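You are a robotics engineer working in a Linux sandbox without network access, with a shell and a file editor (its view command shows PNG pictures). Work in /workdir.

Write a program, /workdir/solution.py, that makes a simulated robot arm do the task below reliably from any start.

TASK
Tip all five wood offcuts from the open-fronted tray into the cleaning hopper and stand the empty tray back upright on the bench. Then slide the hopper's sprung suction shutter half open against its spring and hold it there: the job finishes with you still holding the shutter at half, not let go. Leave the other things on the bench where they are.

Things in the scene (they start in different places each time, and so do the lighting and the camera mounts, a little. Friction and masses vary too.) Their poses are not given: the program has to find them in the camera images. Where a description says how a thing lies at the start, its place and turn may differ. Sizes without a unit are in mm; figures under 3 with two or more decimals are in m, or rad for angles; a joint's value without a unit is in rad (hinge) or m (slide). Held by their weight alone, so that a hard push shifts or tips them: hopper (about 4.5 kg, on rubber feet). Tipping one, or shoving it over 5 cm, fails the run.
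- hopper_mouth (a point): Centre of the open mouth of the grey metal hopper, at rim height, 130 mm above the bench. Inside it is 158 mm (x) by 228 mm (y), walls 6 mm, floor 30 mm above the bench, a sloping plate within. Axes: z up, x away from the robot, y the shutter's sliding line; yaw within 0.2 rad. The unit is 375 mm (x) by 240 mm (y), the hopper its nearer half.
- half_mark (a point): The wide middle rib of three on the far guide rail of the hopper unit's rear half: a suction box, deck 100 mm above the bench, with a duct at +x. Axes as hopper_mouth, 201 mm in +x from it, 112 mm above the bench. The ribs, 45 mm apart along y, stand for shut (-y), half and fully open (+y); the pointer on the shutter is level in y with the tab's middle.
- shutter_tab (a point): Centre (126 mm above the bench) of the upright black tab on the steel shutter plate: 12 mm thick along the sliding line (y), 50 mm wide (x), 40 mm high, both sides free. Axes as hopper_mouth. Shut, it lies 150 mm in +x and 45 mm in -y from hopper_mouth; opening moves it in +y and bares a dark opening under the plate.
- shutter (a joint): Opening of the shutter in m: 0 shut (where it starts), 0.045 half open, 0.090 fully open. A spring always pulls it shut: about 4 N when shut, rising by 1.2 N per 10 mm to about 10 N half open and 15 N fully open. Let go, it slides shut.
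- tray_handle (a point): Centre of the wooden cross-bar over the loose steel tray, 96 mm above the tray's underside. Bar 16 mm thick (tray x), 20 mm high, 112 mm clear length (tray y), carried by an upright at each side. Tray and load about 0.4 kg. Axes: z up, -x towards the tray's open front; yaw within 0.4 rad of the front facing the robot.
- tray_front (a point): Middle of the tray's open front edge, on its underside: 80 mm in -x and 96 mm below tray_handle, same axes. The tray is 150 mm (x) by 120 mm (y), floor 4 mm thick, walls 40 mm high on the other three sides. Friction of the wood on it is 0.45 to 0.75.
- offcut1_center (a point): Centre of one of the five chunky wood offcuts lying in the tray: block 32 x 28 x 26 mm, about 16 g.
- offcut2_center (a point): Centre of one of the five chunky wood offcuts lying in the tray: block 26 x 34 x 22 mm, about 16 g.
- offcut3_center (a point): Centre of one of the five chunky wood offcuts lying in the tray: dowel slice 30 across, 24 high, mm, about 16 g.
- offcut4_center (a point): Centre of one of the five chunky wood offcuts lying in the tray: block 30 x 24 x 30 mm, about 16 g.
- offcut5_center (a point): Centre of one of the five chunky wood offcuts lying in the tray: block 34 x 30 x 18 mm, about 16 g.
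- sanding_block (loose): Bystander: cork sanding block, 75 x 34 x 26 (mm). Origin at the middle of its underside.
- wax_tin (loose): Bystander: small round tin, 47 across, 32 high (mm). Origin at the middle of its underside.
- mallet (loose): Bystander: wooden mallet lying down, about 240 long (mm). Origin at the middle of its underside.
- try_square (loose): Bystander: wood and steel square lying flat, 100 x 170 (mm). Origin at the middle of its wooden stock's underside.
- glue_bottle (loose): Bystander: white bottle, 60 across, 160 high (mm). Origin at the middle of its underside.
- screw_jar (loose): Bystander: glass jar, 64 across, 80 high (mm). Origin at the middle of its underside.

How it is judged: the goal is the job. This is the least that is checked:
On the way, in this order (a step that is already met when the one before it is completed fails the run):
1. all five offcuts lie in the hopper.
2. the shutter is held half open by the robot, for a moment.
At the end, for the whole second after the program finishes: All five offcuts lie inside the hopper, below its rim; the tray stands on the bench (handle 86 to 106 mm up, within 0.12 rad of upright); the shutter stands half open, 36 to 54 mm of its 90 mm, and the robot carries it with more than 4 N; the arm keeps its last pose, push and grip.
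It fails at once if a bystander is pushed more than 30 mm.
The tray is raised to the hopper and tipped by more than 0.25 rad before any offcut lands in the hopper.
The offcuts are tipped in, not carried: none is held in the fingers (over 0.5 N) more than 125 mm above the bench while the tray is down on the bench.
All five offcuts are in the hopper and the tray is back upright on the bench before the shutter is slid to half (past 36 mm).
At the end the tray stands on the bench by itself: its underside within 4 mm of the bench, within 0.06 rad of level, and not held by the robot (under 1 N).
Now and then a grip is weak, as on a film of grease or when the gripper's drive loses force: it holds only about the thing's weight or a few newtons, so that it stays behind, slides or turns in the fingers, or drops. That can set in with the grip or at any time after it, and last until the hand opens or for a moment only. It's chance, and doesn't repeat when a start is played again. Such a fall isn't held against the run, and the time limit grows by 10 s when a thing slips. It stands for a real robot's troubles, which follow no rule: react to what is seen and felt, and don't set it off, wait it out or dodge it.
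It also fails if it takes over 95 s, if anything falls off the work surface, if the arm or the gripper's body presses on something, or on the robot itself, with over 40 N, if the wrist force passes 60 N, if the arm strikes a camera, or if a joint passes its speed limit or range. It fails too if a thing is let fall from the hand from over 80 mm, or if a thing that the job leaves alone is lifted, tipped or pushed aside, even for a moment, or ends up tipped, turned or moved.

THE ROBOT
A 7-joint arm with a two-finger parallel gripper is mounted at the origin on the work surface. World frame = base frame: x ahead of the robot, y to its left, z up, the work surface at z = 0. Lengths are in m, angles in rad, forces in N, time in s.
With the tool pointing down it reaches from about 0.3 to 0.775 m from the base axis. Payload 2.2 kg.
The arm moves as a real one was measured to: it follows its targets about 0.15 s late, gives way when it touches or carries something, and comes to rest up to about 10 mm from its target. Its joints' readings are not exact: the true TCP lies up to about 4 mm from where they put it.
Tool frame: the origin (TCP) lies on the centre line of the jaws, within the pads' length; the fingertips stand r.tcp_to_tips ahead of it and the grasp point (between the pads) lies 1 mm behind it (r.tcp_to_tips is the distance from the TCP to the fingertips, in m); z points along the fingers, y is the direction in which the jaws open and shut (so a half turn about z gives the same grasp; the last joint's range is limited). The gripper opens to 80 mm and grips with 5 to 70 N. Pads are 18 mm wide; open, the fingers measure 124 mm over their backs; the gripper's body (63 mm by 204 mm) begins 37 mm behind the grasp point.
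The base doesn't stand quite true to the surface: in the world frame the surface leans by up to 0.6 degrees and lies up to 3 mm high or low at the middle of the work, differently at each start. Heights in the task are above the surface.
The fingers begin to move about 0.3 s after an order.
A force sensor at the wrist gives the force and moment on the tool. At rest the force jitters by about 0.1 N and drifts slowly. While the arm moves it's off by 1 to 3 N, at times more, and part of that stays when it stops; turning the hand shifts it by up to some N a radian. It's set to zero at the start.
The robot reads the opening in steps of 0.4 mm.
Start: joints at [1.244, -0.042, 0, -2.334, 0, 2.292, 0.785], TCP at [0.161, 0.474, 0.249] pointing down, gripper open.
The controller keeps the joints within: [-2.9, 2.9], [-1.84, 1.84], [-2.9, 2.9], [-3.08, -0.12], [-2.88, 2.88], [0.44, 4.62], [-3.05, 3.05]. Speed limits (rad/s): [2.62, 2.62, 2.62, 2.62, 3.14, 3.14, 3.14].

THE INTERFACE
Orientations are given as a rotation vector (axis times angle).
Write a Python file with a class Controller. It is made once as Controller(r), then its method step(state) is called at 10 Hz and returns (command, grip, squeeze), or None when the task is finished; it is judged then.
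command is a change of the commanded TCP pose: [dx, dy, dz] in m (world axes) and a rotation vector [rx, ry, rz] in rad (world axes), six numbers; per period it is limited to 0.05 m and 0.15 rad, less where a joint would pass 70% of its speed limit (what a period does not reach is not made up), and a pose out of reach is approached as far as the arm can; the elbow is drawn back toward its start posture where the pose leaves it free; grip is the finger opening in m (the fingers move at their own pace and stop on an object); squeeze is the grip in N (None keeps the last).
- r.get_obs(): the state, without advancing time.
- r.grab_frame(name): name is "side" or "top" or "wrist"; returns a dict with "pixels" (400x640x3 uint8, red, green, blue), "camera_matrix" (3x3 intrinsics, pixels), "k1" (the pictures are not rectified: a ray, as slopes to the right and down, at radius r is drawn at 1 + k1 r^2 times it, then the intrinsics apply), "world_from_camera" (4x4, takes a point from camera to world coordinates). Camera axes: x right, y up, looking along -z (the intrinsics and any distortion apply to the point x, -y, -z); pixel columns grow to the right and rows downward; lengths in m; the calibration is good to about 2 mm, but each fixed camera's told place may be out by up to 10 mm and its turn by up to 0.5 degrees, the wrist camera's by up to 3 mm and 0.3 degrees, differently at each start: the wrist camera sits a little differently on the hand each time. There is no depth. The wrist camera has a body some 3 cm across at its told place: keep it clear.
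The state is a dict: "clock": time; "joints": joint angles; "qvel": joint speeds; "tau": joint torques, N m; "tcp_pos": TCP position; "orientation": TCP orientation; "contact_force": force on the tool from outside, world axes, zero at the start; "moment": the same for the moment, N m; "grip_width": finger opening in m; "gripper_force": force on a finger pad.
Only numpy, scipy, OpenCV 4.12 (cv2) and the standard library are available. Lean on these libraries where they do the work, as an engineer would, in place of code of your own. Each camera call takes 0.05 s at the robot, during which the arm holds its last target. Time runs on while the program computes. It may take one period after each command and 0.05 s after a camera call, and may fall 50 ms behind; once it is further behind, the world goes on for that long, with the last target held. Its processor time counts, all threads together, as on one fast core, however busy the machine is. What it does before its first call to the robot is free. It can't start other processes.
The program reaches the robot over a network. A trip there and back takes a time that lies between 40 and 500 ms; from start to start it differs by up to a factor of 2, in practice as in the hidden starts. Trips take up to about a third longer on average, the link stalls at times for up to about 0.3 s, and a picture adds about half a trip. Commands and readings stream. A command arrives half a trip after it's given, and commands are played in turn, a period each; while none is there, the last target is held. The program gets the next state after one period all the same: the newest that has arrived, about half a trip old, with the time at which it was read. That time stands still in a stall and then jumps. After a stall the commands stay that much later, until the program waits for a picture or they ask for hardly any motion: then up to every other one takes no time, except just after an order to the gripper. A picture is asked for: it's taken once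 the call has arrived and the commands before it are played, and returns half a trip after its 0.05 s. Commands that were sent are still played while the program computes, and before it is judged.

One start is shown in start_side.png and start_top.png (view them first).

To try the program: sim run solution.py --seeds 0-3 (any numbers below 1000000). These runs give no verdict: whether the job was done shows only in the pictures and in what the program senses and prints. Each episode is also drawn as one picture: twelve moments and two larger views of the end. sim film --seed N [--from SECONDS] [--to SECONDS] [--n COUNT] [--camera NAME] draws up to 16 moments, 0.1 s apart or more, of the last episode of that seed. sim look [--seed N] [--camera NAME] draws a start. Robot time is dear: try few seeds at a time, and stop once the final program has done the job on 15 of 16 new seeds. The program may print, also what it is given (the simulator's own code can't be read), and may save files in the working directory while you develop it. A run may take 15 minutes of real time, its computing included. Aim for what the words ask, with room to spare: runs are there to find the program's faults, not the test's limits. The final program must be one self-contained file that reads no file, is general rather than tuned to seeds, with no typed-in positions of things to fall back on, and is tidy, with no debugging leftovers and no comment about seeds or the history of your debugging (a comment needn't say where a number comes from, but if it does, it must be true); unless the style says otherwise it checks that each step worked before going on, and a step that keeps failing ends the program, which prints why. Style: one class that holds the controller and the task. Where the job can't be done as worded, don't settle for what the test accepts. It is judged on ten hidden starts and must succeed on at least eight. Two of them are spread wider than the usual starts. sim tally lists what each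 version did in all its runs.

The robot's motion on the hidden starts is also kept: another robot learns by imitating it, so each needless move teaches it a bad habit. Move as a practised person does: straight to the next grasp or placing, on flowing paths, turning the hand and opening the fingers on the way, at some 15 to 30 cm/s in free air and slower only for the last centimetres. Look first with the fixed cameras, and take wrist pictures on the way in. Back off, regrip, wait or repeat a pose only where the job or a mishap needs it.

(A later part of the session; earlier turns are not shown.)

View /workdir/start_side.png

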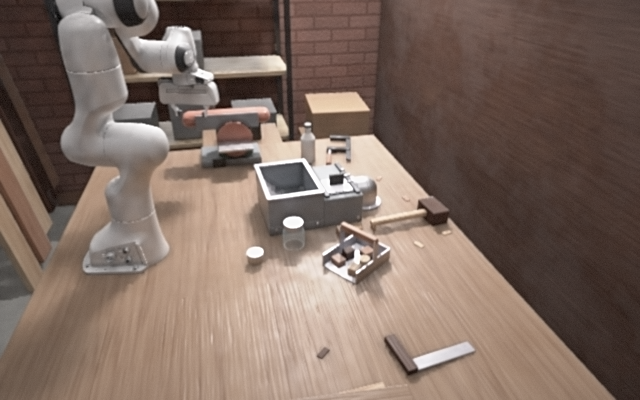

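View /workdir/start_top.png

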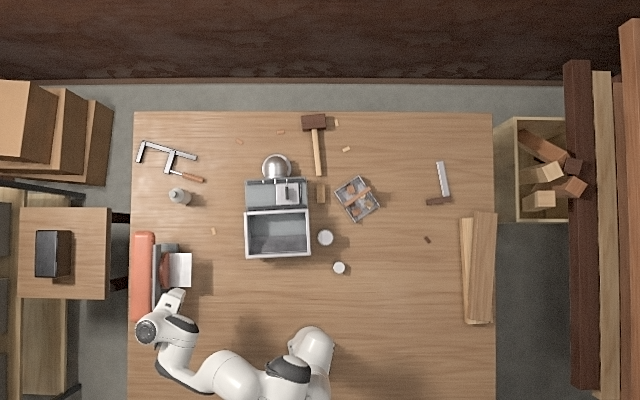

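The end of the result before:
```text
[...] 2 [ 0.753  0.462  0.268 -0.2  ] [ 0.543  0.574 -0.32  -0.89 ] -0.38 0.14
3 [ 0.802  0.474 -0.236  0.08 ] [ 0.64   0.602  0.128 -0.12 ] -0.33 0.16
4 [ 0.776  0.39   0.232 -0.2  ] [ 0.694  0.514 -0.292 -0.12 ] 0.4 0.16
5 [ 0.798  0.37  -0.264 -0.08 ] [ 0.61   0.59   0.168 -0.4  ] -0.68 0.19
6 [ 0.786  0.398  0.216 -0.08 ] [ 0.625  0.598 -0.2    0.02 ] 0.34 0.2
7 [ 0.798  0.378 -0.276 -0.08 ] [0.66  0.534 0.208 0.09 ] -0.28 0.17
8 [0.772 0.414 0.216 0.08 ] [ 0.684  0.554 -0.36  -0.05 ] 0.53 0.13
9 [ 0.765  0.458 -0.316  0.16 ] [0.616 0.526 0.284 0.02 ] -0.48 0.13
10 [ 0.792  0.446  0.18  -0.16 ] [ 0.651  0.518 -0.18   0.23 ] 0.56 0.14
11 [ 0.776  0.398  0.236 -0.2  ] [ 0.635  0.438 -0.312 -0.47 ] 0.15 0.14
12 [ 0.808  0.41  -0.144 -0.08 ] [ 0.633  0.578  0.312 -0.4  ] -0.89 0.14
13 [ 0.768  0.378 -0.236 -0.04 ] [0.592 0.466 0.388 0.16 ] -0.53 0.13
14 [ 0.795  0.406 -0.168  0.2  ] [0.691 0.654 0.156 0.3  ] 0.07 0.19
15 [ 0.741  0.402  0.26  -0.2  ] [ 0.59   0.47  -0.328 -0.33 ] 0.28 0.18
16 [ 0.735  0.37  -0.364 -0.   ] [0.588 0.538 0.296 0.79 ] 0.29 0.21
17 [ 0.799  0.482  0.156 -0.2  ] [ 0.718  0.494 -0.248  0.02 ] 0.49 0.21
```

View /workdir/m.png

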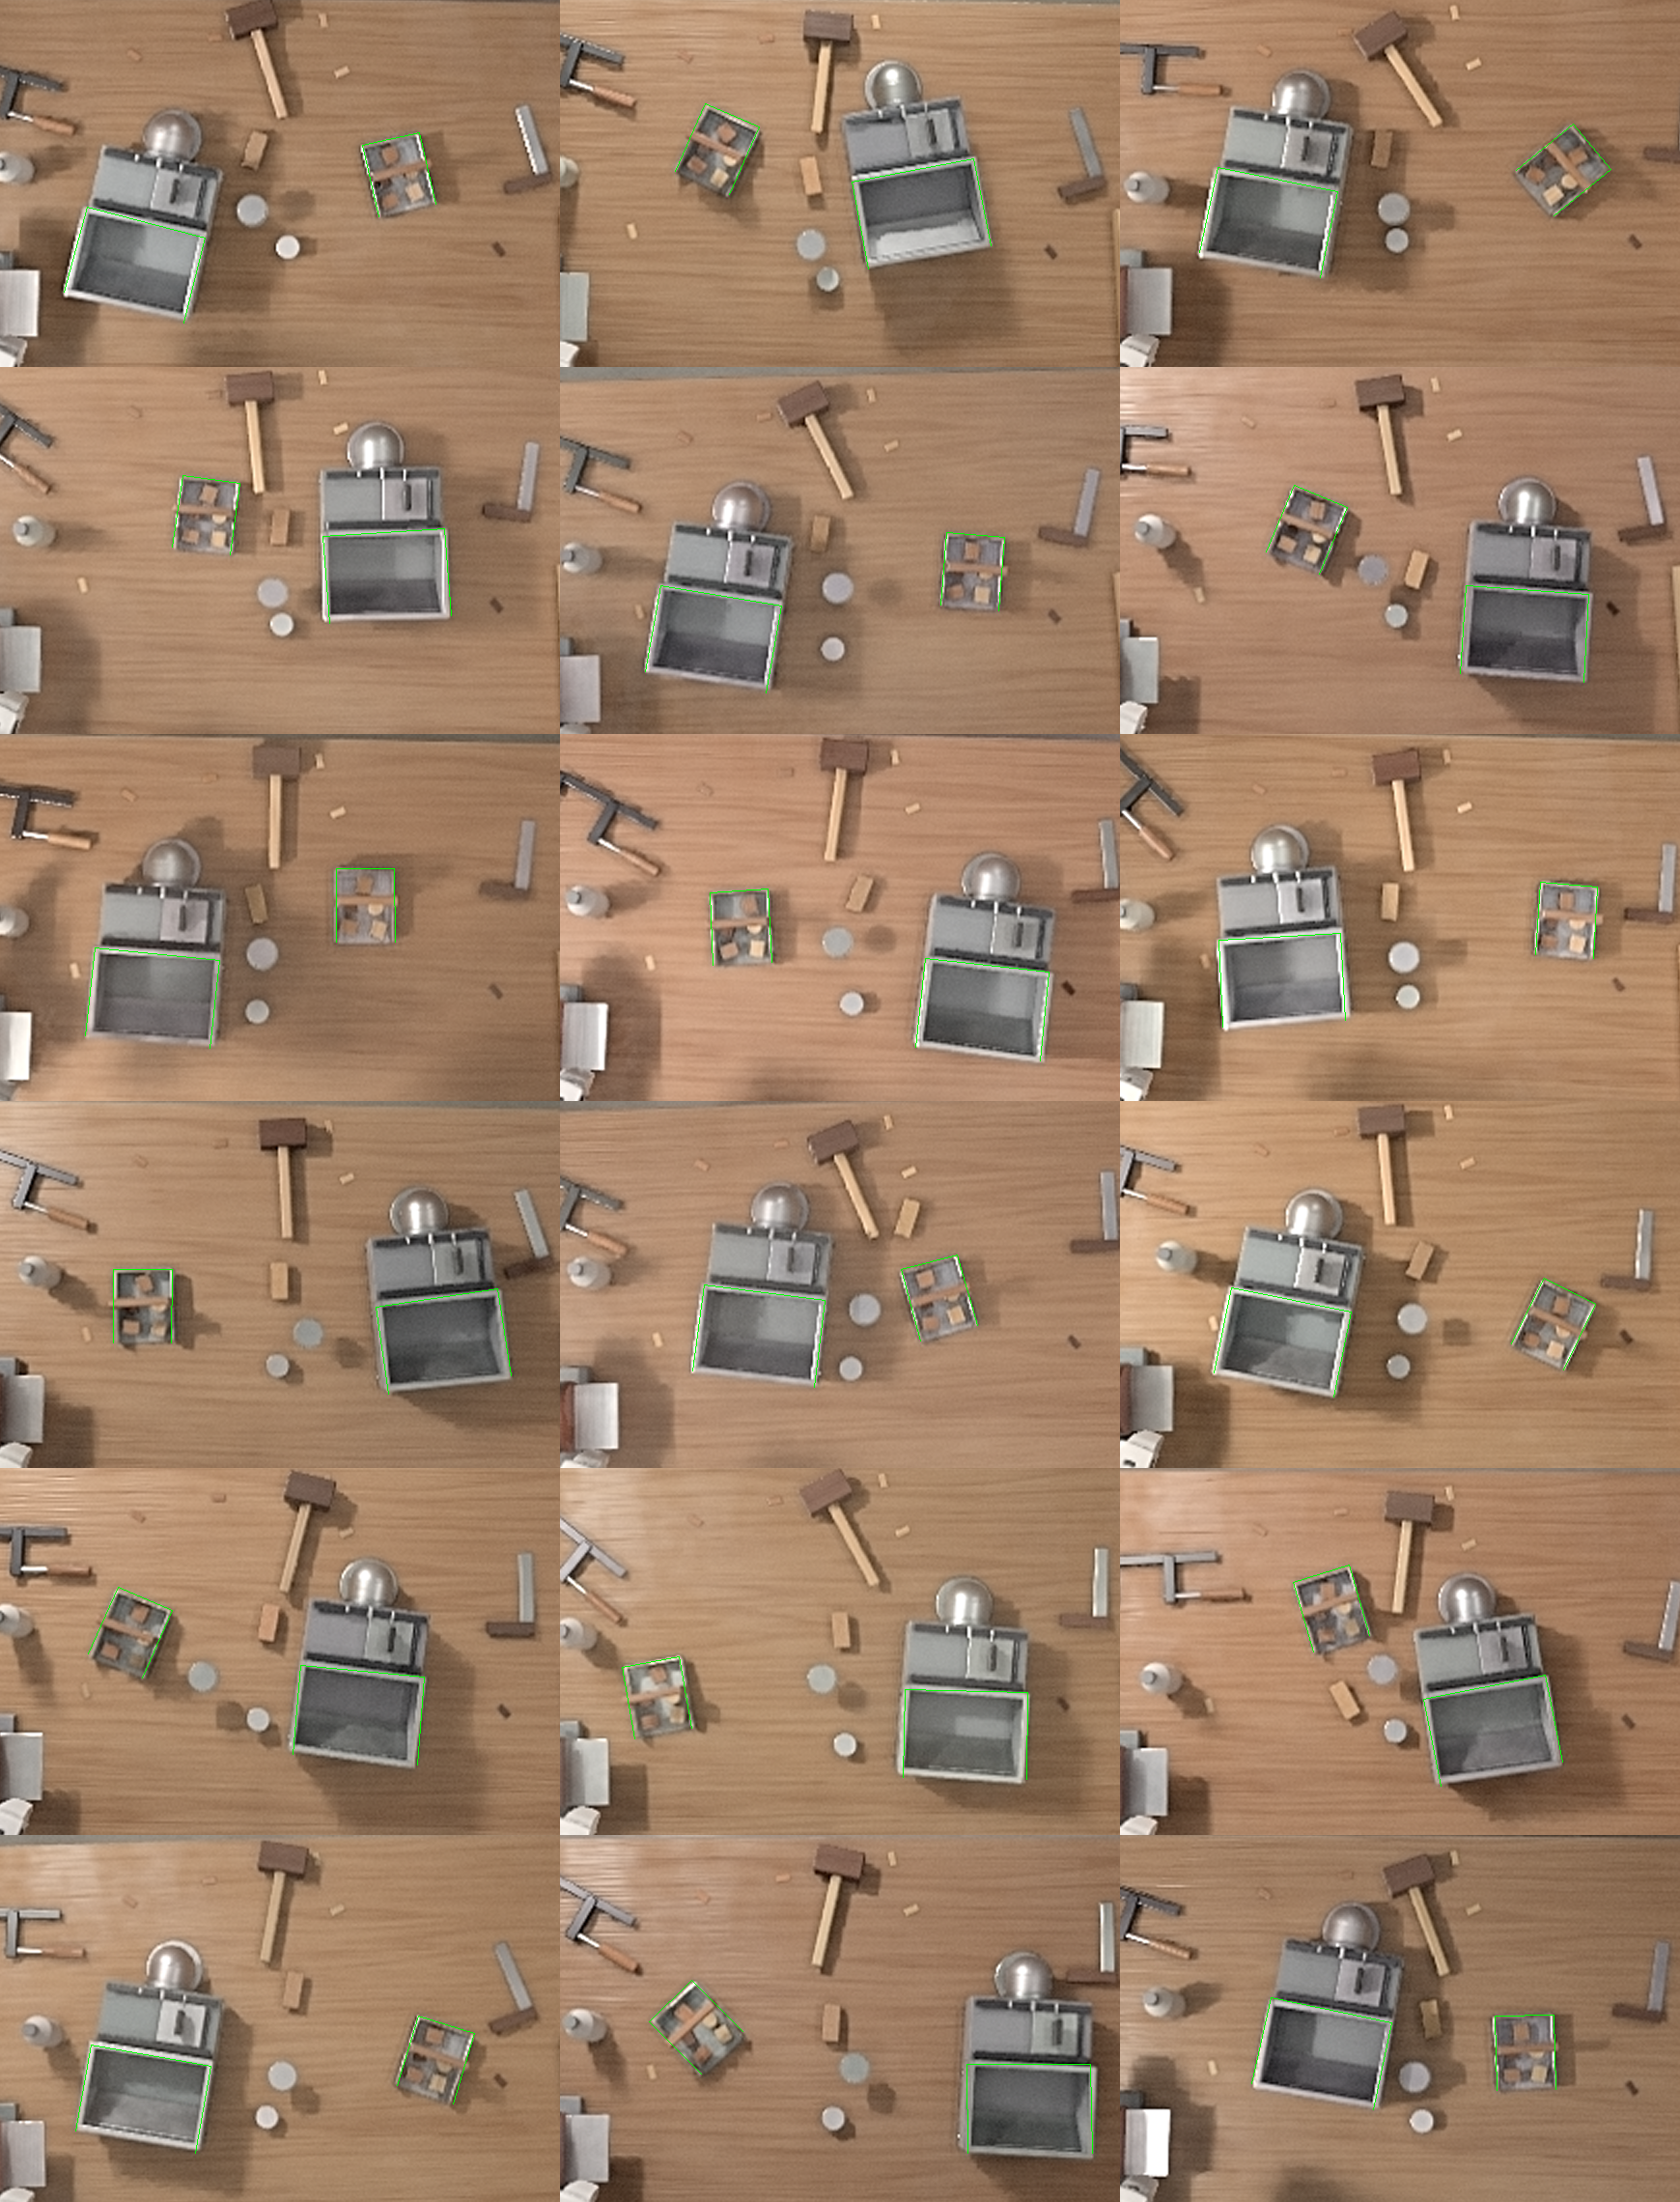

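```bash
cd /workdir; cat > kin.py <<'E'
import numpy as np
from scipy.spatial.transform import Rotation as Rot
DH=[(0,.333,0),(0,0,-np.pi/2),(0,.316,np.pi/2),(.0825,0,np.pi/2),(-.0825,.384,-np.pi/2),(0,0,np.pi/2),(.088,0,np.pi/2)]
def fk(q):
    T=np.eye(4);F=[]
    for (a,d,al),t in zip(DH,q):
        c,s,ca,sa=np.cos(t),np.sin(t),np.cos(al),np.sin(al)
        T=T@np.array([[c,-s,0,a],[s*ca,c*ca,-sa,-d*sa],[s*sa,c*sa,ca,d*ca],[0,0,0,1]]);F.append(T)
    E=np.eye(4);E[:3,:3]=Rot.from_rotvec([0,0,-np.pi/4]).as_matrix();E[2,3]=.107+.1034
    return T@E,F
q0=np.array([1.244,-.042,0,-2.334,0,2.292,.785])
def ik(q,p,R,n=60):
    for i in range(n):
        T,F=fk(q)
        e=np.r_[p-T[:3,3],Rot.from_matrix(R@T[:3,:3].T).as_rotvec()]
        e*=min(1,.08/(np.linalg.norm(e)+1e-9))
        J=np.array([np.r_[np.cross(f[:3,2],T[:3,3]-f[:3,3]),f[:3,2]] for f in F]).T
        Ji=J.T@np.linalg.inv(J@J.T+1e-4*np.eye(6))
        q=q+Ji@e+(np.eye(7)-Ji@J)@(q0-q)*.05
    return q
def trayR(yaw,tilt): return (Rot.from_euler('ZY',[yaw,-tilt])).as_matrix()
G=np.array([[0,1,0],[1,0,0],[0,0,-1.]])
if __name__=='__main__':
    np.set_printoptions(precision=2,suppress=True)
    print(fk(q0)[0].round(3))
    for hx,hy,yaw in [(.35,.15,.2),(.35,.15,-.2),(.35,-.14,.2),(.35,-.14,-.2),(.37,-.36,.2),(.37,.3,-.2),(.37,.3,.2),(.48,.27,-.2)]:
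        q=ik(q0,np.array([hx+.1,hy,.27]),trayR(yaw,0)@G,100)
        for t in (.3,.6,.8,.95):
            R=trayR(yaw,t);p=np.array([hx+.0,hy,.135])+R@[.08,0,.096]
            q=ik(q,p,R@G,20)
        print(hx,hy,yaw,q,p,fk(q)[1][5][:3,3],fk(q)[1][3][:3,3])
E
python3 kin.py
cat > ex.py <<'E'
import sys,pickle;sys.path.insert(0,'/workdir')
E
cat vis.py | sed '/^if __name__/,$d' > ex.py; cat >> ex.py <<'E'
import pickle
G=Rot.from_matrix(np.array([[0,1,0],[1,0,0],[0,0,-1.]]))
class Controller:
    def __init__(s,r):
        s.r=r;s.g=s.run();s.log=[];s.fr=[]
    def step(s,st):
        s.st=st
        c=next(s.g,None)
        s.log.append((st,s.p.copy(),s.R.as_rotvec()))
        if c is None: pickle.dump((s.log,s.fr,s.h,s.t),open('/workdir/data/ex.pkl','wb'))
        return c
    def go(s,p,R,T,hold=0):
        p0,R0=s.p,s.R;n=int(T*10);w=(R*R0.inv()).as_rotvec()
        for i in range(1,n+1+hold):
            u=min(1,i/n);u=u*u*(3-2*u)
            pn=p0+(np.array(p)-p0)*u;Rn=Rot.from_rotvec(w*u)*R0
            c=np.r_[pn-s.p,(Rn*s.R.inv()).as_rotvec()];s.p,s.R=pn,Rn
            yield c,s.w,None
    def pic(s,n='wrist'):
        f=s.r.grab_frame(n);f['st']=s.r.get_obs();s.fr.append(f);return f
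    def run(s):
        s.p=s.st['tcp_pos'].copy();s.R=Rot.from_rotvec(s.st['orientation']);s.w=.08
        h,t=coarse(s.pic('top'));s.h,s.t=h,t
        Z=lambda a:Rot.from_rotvec([0,0,a])
        yield from s.go([h[1]+.03,h[2],.30],Z(h[3])*G,2);s.pic()
        yield from s.go([t[1],t[2],.24],Z(t[3])*G,2.5);s.pic()
        yield from s.go([t[1],t[2],.16],Z(t[3])*G,1,8);s.pic()
        yield from s.go([t[1],t[2],.24],Z(t[3])*G,1)
        p=place(h[1:],np.array([.15,-.045,.24]))
        yield from s.go(p,Z(h[3]-np.pi/2)*G,3,8);s.pic()
        yield from s.go(p-[0,0,.06],Z(h[3]-np.pi/2)*G,1,8);s.pic()
        yield from s.go(place(h[1:],np.array([-.03,0,.24])),Z(h[3]-np.pi/2)*G,1.5,8);s.pic()
E
sim run ex.py --seeds 0; python3 - <<'E'
import pickle,cv2,numpy as np
from scipy.spatial.transform import Rotation as Rot
np.set_printoptions(precision=4,suppress=True,linewidth=200)
log,fr,h,t=pickle.load(open('/workdir/data/ex.pkl','rb'))
ims=[cv2.resize(f['pixels'][...,::-1],None,fx=1.4,fy=1.4,interpolation=cv2.INTER_CUBIC) for f in fr[1:]]
cv2.imwrite('/workdir/m.png',np.vstack([np.hstack(ims[i:i+2]) for i in range(0,6,2)]))
for st,p,R in log[::2]: print(round(st['clock'],2),p,(st['tcp_pos']-p)*1000,(Rot.from_rotvec(st['orientation'])*Rot.from_rotvec(R).inv()).as_rotvec(),st['contact_force'].round(1))
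for f in fr[1:]:
    R=Rot.from_rotvec(f['st']['orientation']);T=f['world_from_camera'];print(f.keys(),R.inv().apply(T[:3,3]-f['st']['tcp_pos']),f['st']['clock'])
E
```

View /workdir/m.png

```text
[[ 0.32  0.95  0.    0.16]
 [ 0.95 -0.32 -0.    0.47]
 [-0.    0.   -1.    0.25]
 [ 0.    0.    0.    1.  ]]
0.35 0.15 0.2 [ 0.82 -0.82 -0.63 -3.07 -2.16  2.69  1.13] [0.32 0.14 0.26] [0.18 0.03 0.4 ] [-0.09 -0.17  0.6 ]
0.35 0.15 -0.2 [ 0.7  -0.67 -0.09 -3.04 -1.59  2.46  1.32] [0.32 0.16 0.26] [0.16 0.11 0.41] [-0.1  -0.09  0.63]
0.35 -0.14 0.2 [ 0.2  -1.01 -1.48 -3.11 -1.1   3.08 -1.16] [ 0.32 -0.15  0.26] [ 0.1  -0.16  0.31] [-0.24 -0.13  0.51]
0.35 -0.14 -0.2 [-0.27 -0.45 -0.5  -3.28 -0.49  3.76 -0.86] [ 0.32 -0.13  0.26] [ 0.1  -0.08  0.31] [-0.08 -0.02  0.65]
0.37 -0.36 0.2 [ 0.47 -1.31 -1.62 -2.55 -0.84  2.65 -1.56] [ 0.34 -0.37  0.26] [ 0.12 -0.35  0.33] [-0.24 -0.21  0.41]
0.37 0.3 -0.2 [ 0.99 -0.22 -0.03 -2.65 -1.4   2.28  1.45] [0.34 0.31 0.26] [0.19 0.27 0.42] [0.01 0.01 0.66]
0.37 0.3 0.2 [ 0.99 -0.33 -0.24 -2.75 -1.9   2.61  1.45] [0.34 0.29 0.26] [0.22 0.2  0.42] [ 0.   -0.03  0.66]
0.48 0.27 -0.2 [ 0.94 -0.07 -0.27 -2.48 -1.59  2.46  1.41] [0.45 0.28 0.26] [0.3  0.23 0.42] [0.05 0.03 0.65]
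seed 0: ran (17.71 s, 0.09 s of it while the program computed)
  peaks (forces smoothed over 0.04 s; joint_speed as a share of its limit): {'wrist_N': 0.84, 'joint_speed': 0.46}
seed 0 drawn, picture: /workdir/pics/film_41_0.png
1 run
0.0 [0.1619 0.4709 0.2487] [-1.8262  1.4817 -0.3749] [-0.      0.     -0.0006] [0. 0. 0.]
0.42 [0.1754 0.46   0.2514] [-15.2737  12.4086  -3.1417] [-0.0001  0.     -0.0053] [-0.4  0.  -0.1]
0.6 [0.1995 0.4404 0.2564] [-35.012   30.1792  -8.3433] [-0.0008  0.0006 -0.0212] [-1.5  0.2  0. ]
0.81 [0.2311 0.4148 0.2629] [-44.9296  44.638  -14.7452] [-0.0015  0.0024 -0.0369] [-1.6  0.1 -0.6]
1.01 [0.2672 0.3855 0.2703] [-54.8715  55.0859 -16.8383] [ 0.0049  0.0037 -0.0462] [ 0.2  0.9 -0.7]
1.2 [0.3049 0.3549 0.278 ] [-61.3477  60.1535 -17.416 ] [ 0.0076  0.0044 -0.0519] [ 0.9  1.5 -0.6]
1.41 [0.341  0.3256 0.2854] [-57.7064  56.5867 -16.322 ] [ 0.0104  0.0031 -0.054 ] [-0.3  1.4 -0.8]
1.62 [0.3726 0.2999 0.2919] [-51.6052  48.781  -15.5688] [ 0.0147  0.0003 -0.0517] [-0.5  1.1  0.8]
1.82 [0.3967 0.2804 0.2969] [-42.3313  38.4689 -13.4504] [ 0.0196 -0.0035 -0.047 ] [-0.2  0.3 -1.1]
2.02 [0.4102 0.2695 0.2996] [-28.5421  24.6148  -7.8108] [ 0.025  -0.0071 -0.0392] [ 0.3 -0.4  0.4]
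2.21 [0.4128 0.2656 0.2997] [-13.4423  11.1842  -1.4249] [ 0.0282 -0.0111 -0.0313] [-1.4 -0.5  0.5]
2.59 [0.4184 0.2472 0.2976] [-8.202  21.4124  1.5195] [ 0.0227 -0.0116 -0.036 ] [-0.4  0.3 -0.1]
2.78 [0.4288 0.2135 0.2938] [-15.5517  49.1665   4.9273] [ 0.0204 -0.0091 -0.0605] [ 0.5  1.  -1.3]
2.99 [0.443  0.1678 0.2885] [-18.2055  69.7585   6.6818] [ 0.0148 -0.0023 -0.0861] [-0.6 -0.9  0.4]
3.18 [0.4599 0.1132 0.2823] [-21.3004  85.7523   6.1909] [ 0.0045  0.008  -0.1086] [-0.6 -0.1 -0.8]
3.39 [0.4785 0.0529 0.2754] [-24.2011  92.4466   7.1928] [-0.0015  0.0185 -0.1231] [-1.3 -0.5  0.6]
3.58 [ 0.4979 -0.0097  0.2682] [-31.1634 100.8524  11.149 ] [ 0.0009  0.0242 -0.134 ] [-0.5  0.  -0.3]
3.79 [ 0.517  -0.0716  0.2611] [-37.4391  97.167   14.2768] [ 0.0101  0.0136 -0.1323] [-0.7 -1.2  0.6]
3.98 [ 0.5349 -0.1294  0.2545] [-40.7781  94.394   15.0081] [-0.0005  0.0031 -0.125 ] [-2.3  0.1  1.2]
4.19 [ 0.5505 -0.1799  0.2487] [-38.1389  83.9163  14.3928] [-0.0032  0.0002 -0.1114] [ 0.4 -2.   0.4]
4.38 [ 0.5629 -0.22    0.2441] [-33.6924  71.9657  12.82  ] [-0.0064 -0.004  -0.098 ] [-3.   1.3 -0.3]
4.58 [ 0.5711 -0.2465  0.2411] [-25.7148  50.1506   9.5768] [-0.016  -0.013  -0.0771] [-0.5 -0.8 -0.5]
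4.79 [ 0.574 -0.256  0.24 ] [-14.7206  23.5825   4.5307] [-0.0249 -0.0177 -0.0474] [-1.3 -1.  -0.5]
5.14 [ 0.574  -0.256   0.2317] [-3.586   0.3693  8.0559] [-0.0211 -0.01   -0.0163] [-1.9 -0.6 -1.1]
5.34 [ 0.574  -0.256   0.2118] [-2.2876  2.4835 26.8219] [-0.0152 -0.0092 -0.0123] [-1.1 -0.   0.6]
5.55 [ 0.574  -0.256   0.1882] [-3.9258  3.6658 38.2365] [-0.0035  0.0071 -0.0123] [-1.3  0.2  1.7]
5.75 [ 0.574  -0.256   0.1683] [-5.1772  3.9958 36.4753] [ 0.0025  0.0238 -0.012 ] [-1.  -0.9  0.7]
5.94 [ 0.574 -0.256  0.16 ] [-5.0304  3.8292 21.1804] [ 0.0012  0.0276 -0.0111] [-0.4  0.1  0.2]
6.15 [ 0.574 -0.256  0.16 ] [-4.282   3.5343  3.9501] [ 0.0023  0.026  -0.011 ] [-1.5  0.  -0.1]
6.34 [ 0.574 -0.256  0.16 ] [-3.2139  3.6137  0.361 ] [ 0.0074  0.0205 -0.0118] [-1.3 -0.2 -0.1]
6.55 [ 0.574 -0.256  0.16 ] [-2.5771  4.0235 -0.56  ] [ 0.0139  0.0159 -0.0129] [-1.6 -0.4  0.1]
6.73 [ 0.574 -0.256  0.16 ] [-2.341   4.1324 -1.3204] [ 0.0165  0.0144 -0.01  ] [-1.2 -0.1  0.3]
7.11 [ 0.574  -0.256   0.1683] [ -2.2431   3.8154 -10.8545] [ 0.0179  0.0135 -0.0016] [-1.6  0.3  0.1]
7.3 [ 0.574  -0.256   0.1882] [ -1.2086   3.3748 -29.6669] [0.0166 0.0114 0.0013] [-1.4  0.  -0.5]
7.5 [ 0.574  -0.256   0.2118] [  3.0282   1.3729 -42.085 ] [ 0.0077 -0.0056  0.0056] [-1.5  0.1 -0.2]
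7.71 [ 0.574  -0.256   0.2317] [  5.1324   0.7451 -37.3741] [ 0.0029 -0.02    0.0068] [-1.6  0.9 -0.1]
7.91 [ 0.574 -0.256  0.24 ] [  4.4496   1.2914 -20.9693] [ 0.0046 -0.0223  0.0071] [-1.7  1.3  1.4]
8.09 [ 0.5733 -0.2503  0.24  ] [ 4.371  -3.9247 -6.1792] [ 0.0059 -0.0218  0.0332] [-1.5  0.4  1. ]
8.3 [ 0.5712 -0.2344  0.24  ] [  5.9423 -18.5992  -2.9734] [ 0.0072 -0.019   0.1011] [-1.1 -0.6 -0.2]
8.49 [ 0.5681 -0.2098  0.24  ] [ 11.1257 -35.3753  -4.0027] [ 0.0103 -0.0162  0.1799] [-1.2 -0.3  0.7]
8.7 [ 0.564 -0.178  0.24 ] [ 14.1982 -47.7976  -5.2578] [ 0.0187 -0.0097  0.2443] [-1.  -1.7  0.3]
8.9 [ 0.5592 -0.1407  0.24  ] [ 15.1002 -55.4355  -4.0958] [ 0.0257 -0.0006  0.2995] [-0.7 -1.3 -0.3]
9.11 [ 0.5539 -0.0995  0.24  ] [ 14.1483 -59.4963  -3.3656] [0.0319 0.0127 0.3371] [-1.8 -0.4  0.3]
9.31 [ 0.5483 -0.0559  0.24  ] [ 13.9503 -64.6954  -3.1491] [0.0338 0.0191 0.3681] [-0.2 -1.5 -0.7]
9.45 [ 0.5427 -0.0115  0.24  ] [ 15.5865 -78.41    -3.3039] [0.0334 0.0199 0.44  ] [0.6 0.1 1.4]
9.71 [0.5371 0.0321 0.24  ] [ 12.6908 -64.4343  -3.0577] [0.029  0.0226 0.3848] [ 0.1 -0.4 -0.8]
9.91 [0.5318 0.0734 0.24  ] [ 11.1096 -61.2975  -2.8588] [0.0259 0.0234 0.372 ] [ 0.4  0.8 -1.6]
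10.09 [0.527  0.1106 0.24  ] [  9.8179 -59.323   -2.7289] [0.023  0.024  0.3616] [ 2.4 -0.9 -0. ]
10.29 [0.5229 0.1424 0.24  ] [  7.7471 -51.4007  -2.6271] [0.0197 0.0247 0.32  ] [ 1.5 -2.   0.6]
10.5 [0.5198 0.167  0.24  ] [  3.9399 -40.0805  -2.3824] [0.0162 0.0242 0.2575] [ 2.3 -2.1  1.4]
10.71 [0.5177 0.183  0.24  ] [ -0.9047 -27.3945  -1.7907] [0.0129 0.0219 0.1832] [ 2.2 -2.8  0.9]
10.9 [0.517  0.1886 0.24  ] [ -4.3031 -14.1191   0.2099] [0.0111 0.0179 0.1053] [ 2.7 -2.6 -0.1]
11.1 [0.517  0.1886 0.24  ] [-6.7294 -3.021   1.5823] [0.0101 0.015  0.0369] [ 1.8 -2.9 -0.2]
11.29 [0.517  0.1886 0.24  ] [-6.9611 -0.652   1.379 ] [0.0098 0.0152 0.0125] [ 1.6 -2.7 -0.2]
11.5 [0.517  0.1886 0.24  ] [-6.7305 -0.7558  1.1413] [0.0097 0.0155 0.0078] [ 1.7 -2.3 -0.5]
11.7 [0.517  0.1886 0.24  ] [-6.5548 -1.0963  1.1844] [0.0094 0.0153 0.007 ] [ 1.7 -2.6 -0.2]
12.06 [0.517  0.1886 0.2338] [-6.5564 -1.0541  7.3984] [0.0086 0.015  0.0072] [ 2.1 -2.3 -0. ]
12.26 [0.517  0.1886 0.2189] [-6.6973 -1.131  21.3045] [0.0079 0.0167 0.0072] [ 1.9 -1.8  0.4]
12.46 [0.517  0.1886 0.2011] [-6.0031 -0.7974 30.1072] [0.0068 0.0224 0.007 ] [ 1.1 -1.7  1. ]
12.66 [0.517  0.1886 0.1862] [-5.3526 -0.4801 26.5166] [0.007  0.027  0.0062] [ 2.  -2.8  0.5]
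12.86 [0.517  0.1886 0.18  ] [-5.045  -0.2665 15.5374] [0.0077 0.0282 0.0056] [ 1.4 -2.5 -0.6]
13.05 [0.517  0.1886 0.18  ] [-4.7549 -0.1344  4.1696] [0.0079 0.0276 0.0054] [ 1.8 -2.8 -0.2]
13.27 [0.517  0.1886 0.18  ] [-4.0979  0.0853  1.0127] [0.0081 0.0257 0.0054] [ 1.7 -2.2  0. ]
13.46 [0.517  0.1886 0.18  ] [-3.9564  0.1289  1.0574] [0.0077 0.0249 0.0056] [ 1.7 -2.4  0. ]
13.66 [0.517  0.1886 0.18  ] [-3.9332  0.0609  1.0299] [0.0071 0.0247 0.0056] [ 1.9 -2.6  0.1]
14.03 [0.509  0.1928 0.1829] [ 4.0817 -4.2187 -1.8967] [0.0062 0.0243 0.0057] [ 1.8 -2.5  0. ]
14.22 [0.4882 0.2038 0.1905] [ 24.2439 -13.7023  -9.6018] [0.006  0.0245 0.0066] [ 2.3 -2.5  0. ]
14.42 [0.4592 0.2191 0.2011] [ 45.1129 -20.0886 -20.8698] [0.0035 0.0288 0.0082] [ 2.9 -2.7 -0.7]
14.62 [0.4267 0.2362 0.213 ] [ 54.6197 -20.6975 -24.0917] [0.002  0.0253 0.0111] [ 2.  -3.1 -0.4]
14.82 [0.3954 0.2527 0.2244] [ 57.4112 -21.0059 -23.5096] [0.0019 0.0163 0.0139] [ 1.2 -1.8  1. ]
15.0 [0.3699 0.2661 0.2338] [ 53.8197 -18.6205 -22.199 ] [0.0008 0.0057 0.0171] [ 1.2 -3.1 -0.6]
15.22 [0.355  0.274  0.2392] [ 37.1818 -11.2057 -15.7466] [-0.005  -0.0029  0.0204] [ 2.1 -2.1 -0.4]
15.42 [0.3529 0.2751 0.24  ] [17.0251 -2.2717 -7.881 ] [-0.008  -0.0075  0.0206] [ 1.1 -2.8  1.3]
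15.62 [0.3529 0.2751 0.24  ] [ 6.0979  1.5684 -3.4967] [-0.0077 -0.0109  0.0188] [ 2.4 -2.4  0.7]
15.81 [0.3529 0.2751 0.24  ] [ 4.9299  1.1088 -3.5296] [-0.0083 -0.0109  0.0169] [ 1.9 -2.6  0. ]
16.02 [0.3529 0.2751 0.24  ] [ 5.0833  0.8409 -3.5432] [-0.0079 -0.0105  0.0158] [ 1.9 -2.3  0. ]
16.22 [0.3529 0.2751 0.24  ] [ 4.9715  1.0123 -3.4715] [-0.0068 -0.0099  0.0152] [ 1.9 -2.4  0.1]
dict_keys(['pixels', 'camera_matrix', 'k1', 'world_from_camera', 'st']) [ 0.077  -0.0268 -0.0859] 2.3917
dict_keys(['pixels', 'camera_matrix', 'k1', 'world_from_camera', 'st']) [ 0.0802 -0.0243 -0.0869] 5.05
dict_keys(['pixels', 'camera_matrix', 'k1', 'world_from_camera', 'st']) [ 0.0756 -0.0232 -0.0862] 7.0
dict_keys(['pixels', 'camera_matrix', 'k1', 'world_from_camera', 'st']) [ 0.0755 -0.0233 -0.086 ] 11.9583
dict_keys(['pixels', 'camera_matrix', 'k1', 'world_from_camera', 'st']) [ 0.0755 -0.0233 -0.086 ] 13.9083
dict_keys(['pixels', 'camera_matrix', 'k1', 'world_from_camera', 'st']) [ 0.0755 -0.0233 -0.086 ] 16.3833
```

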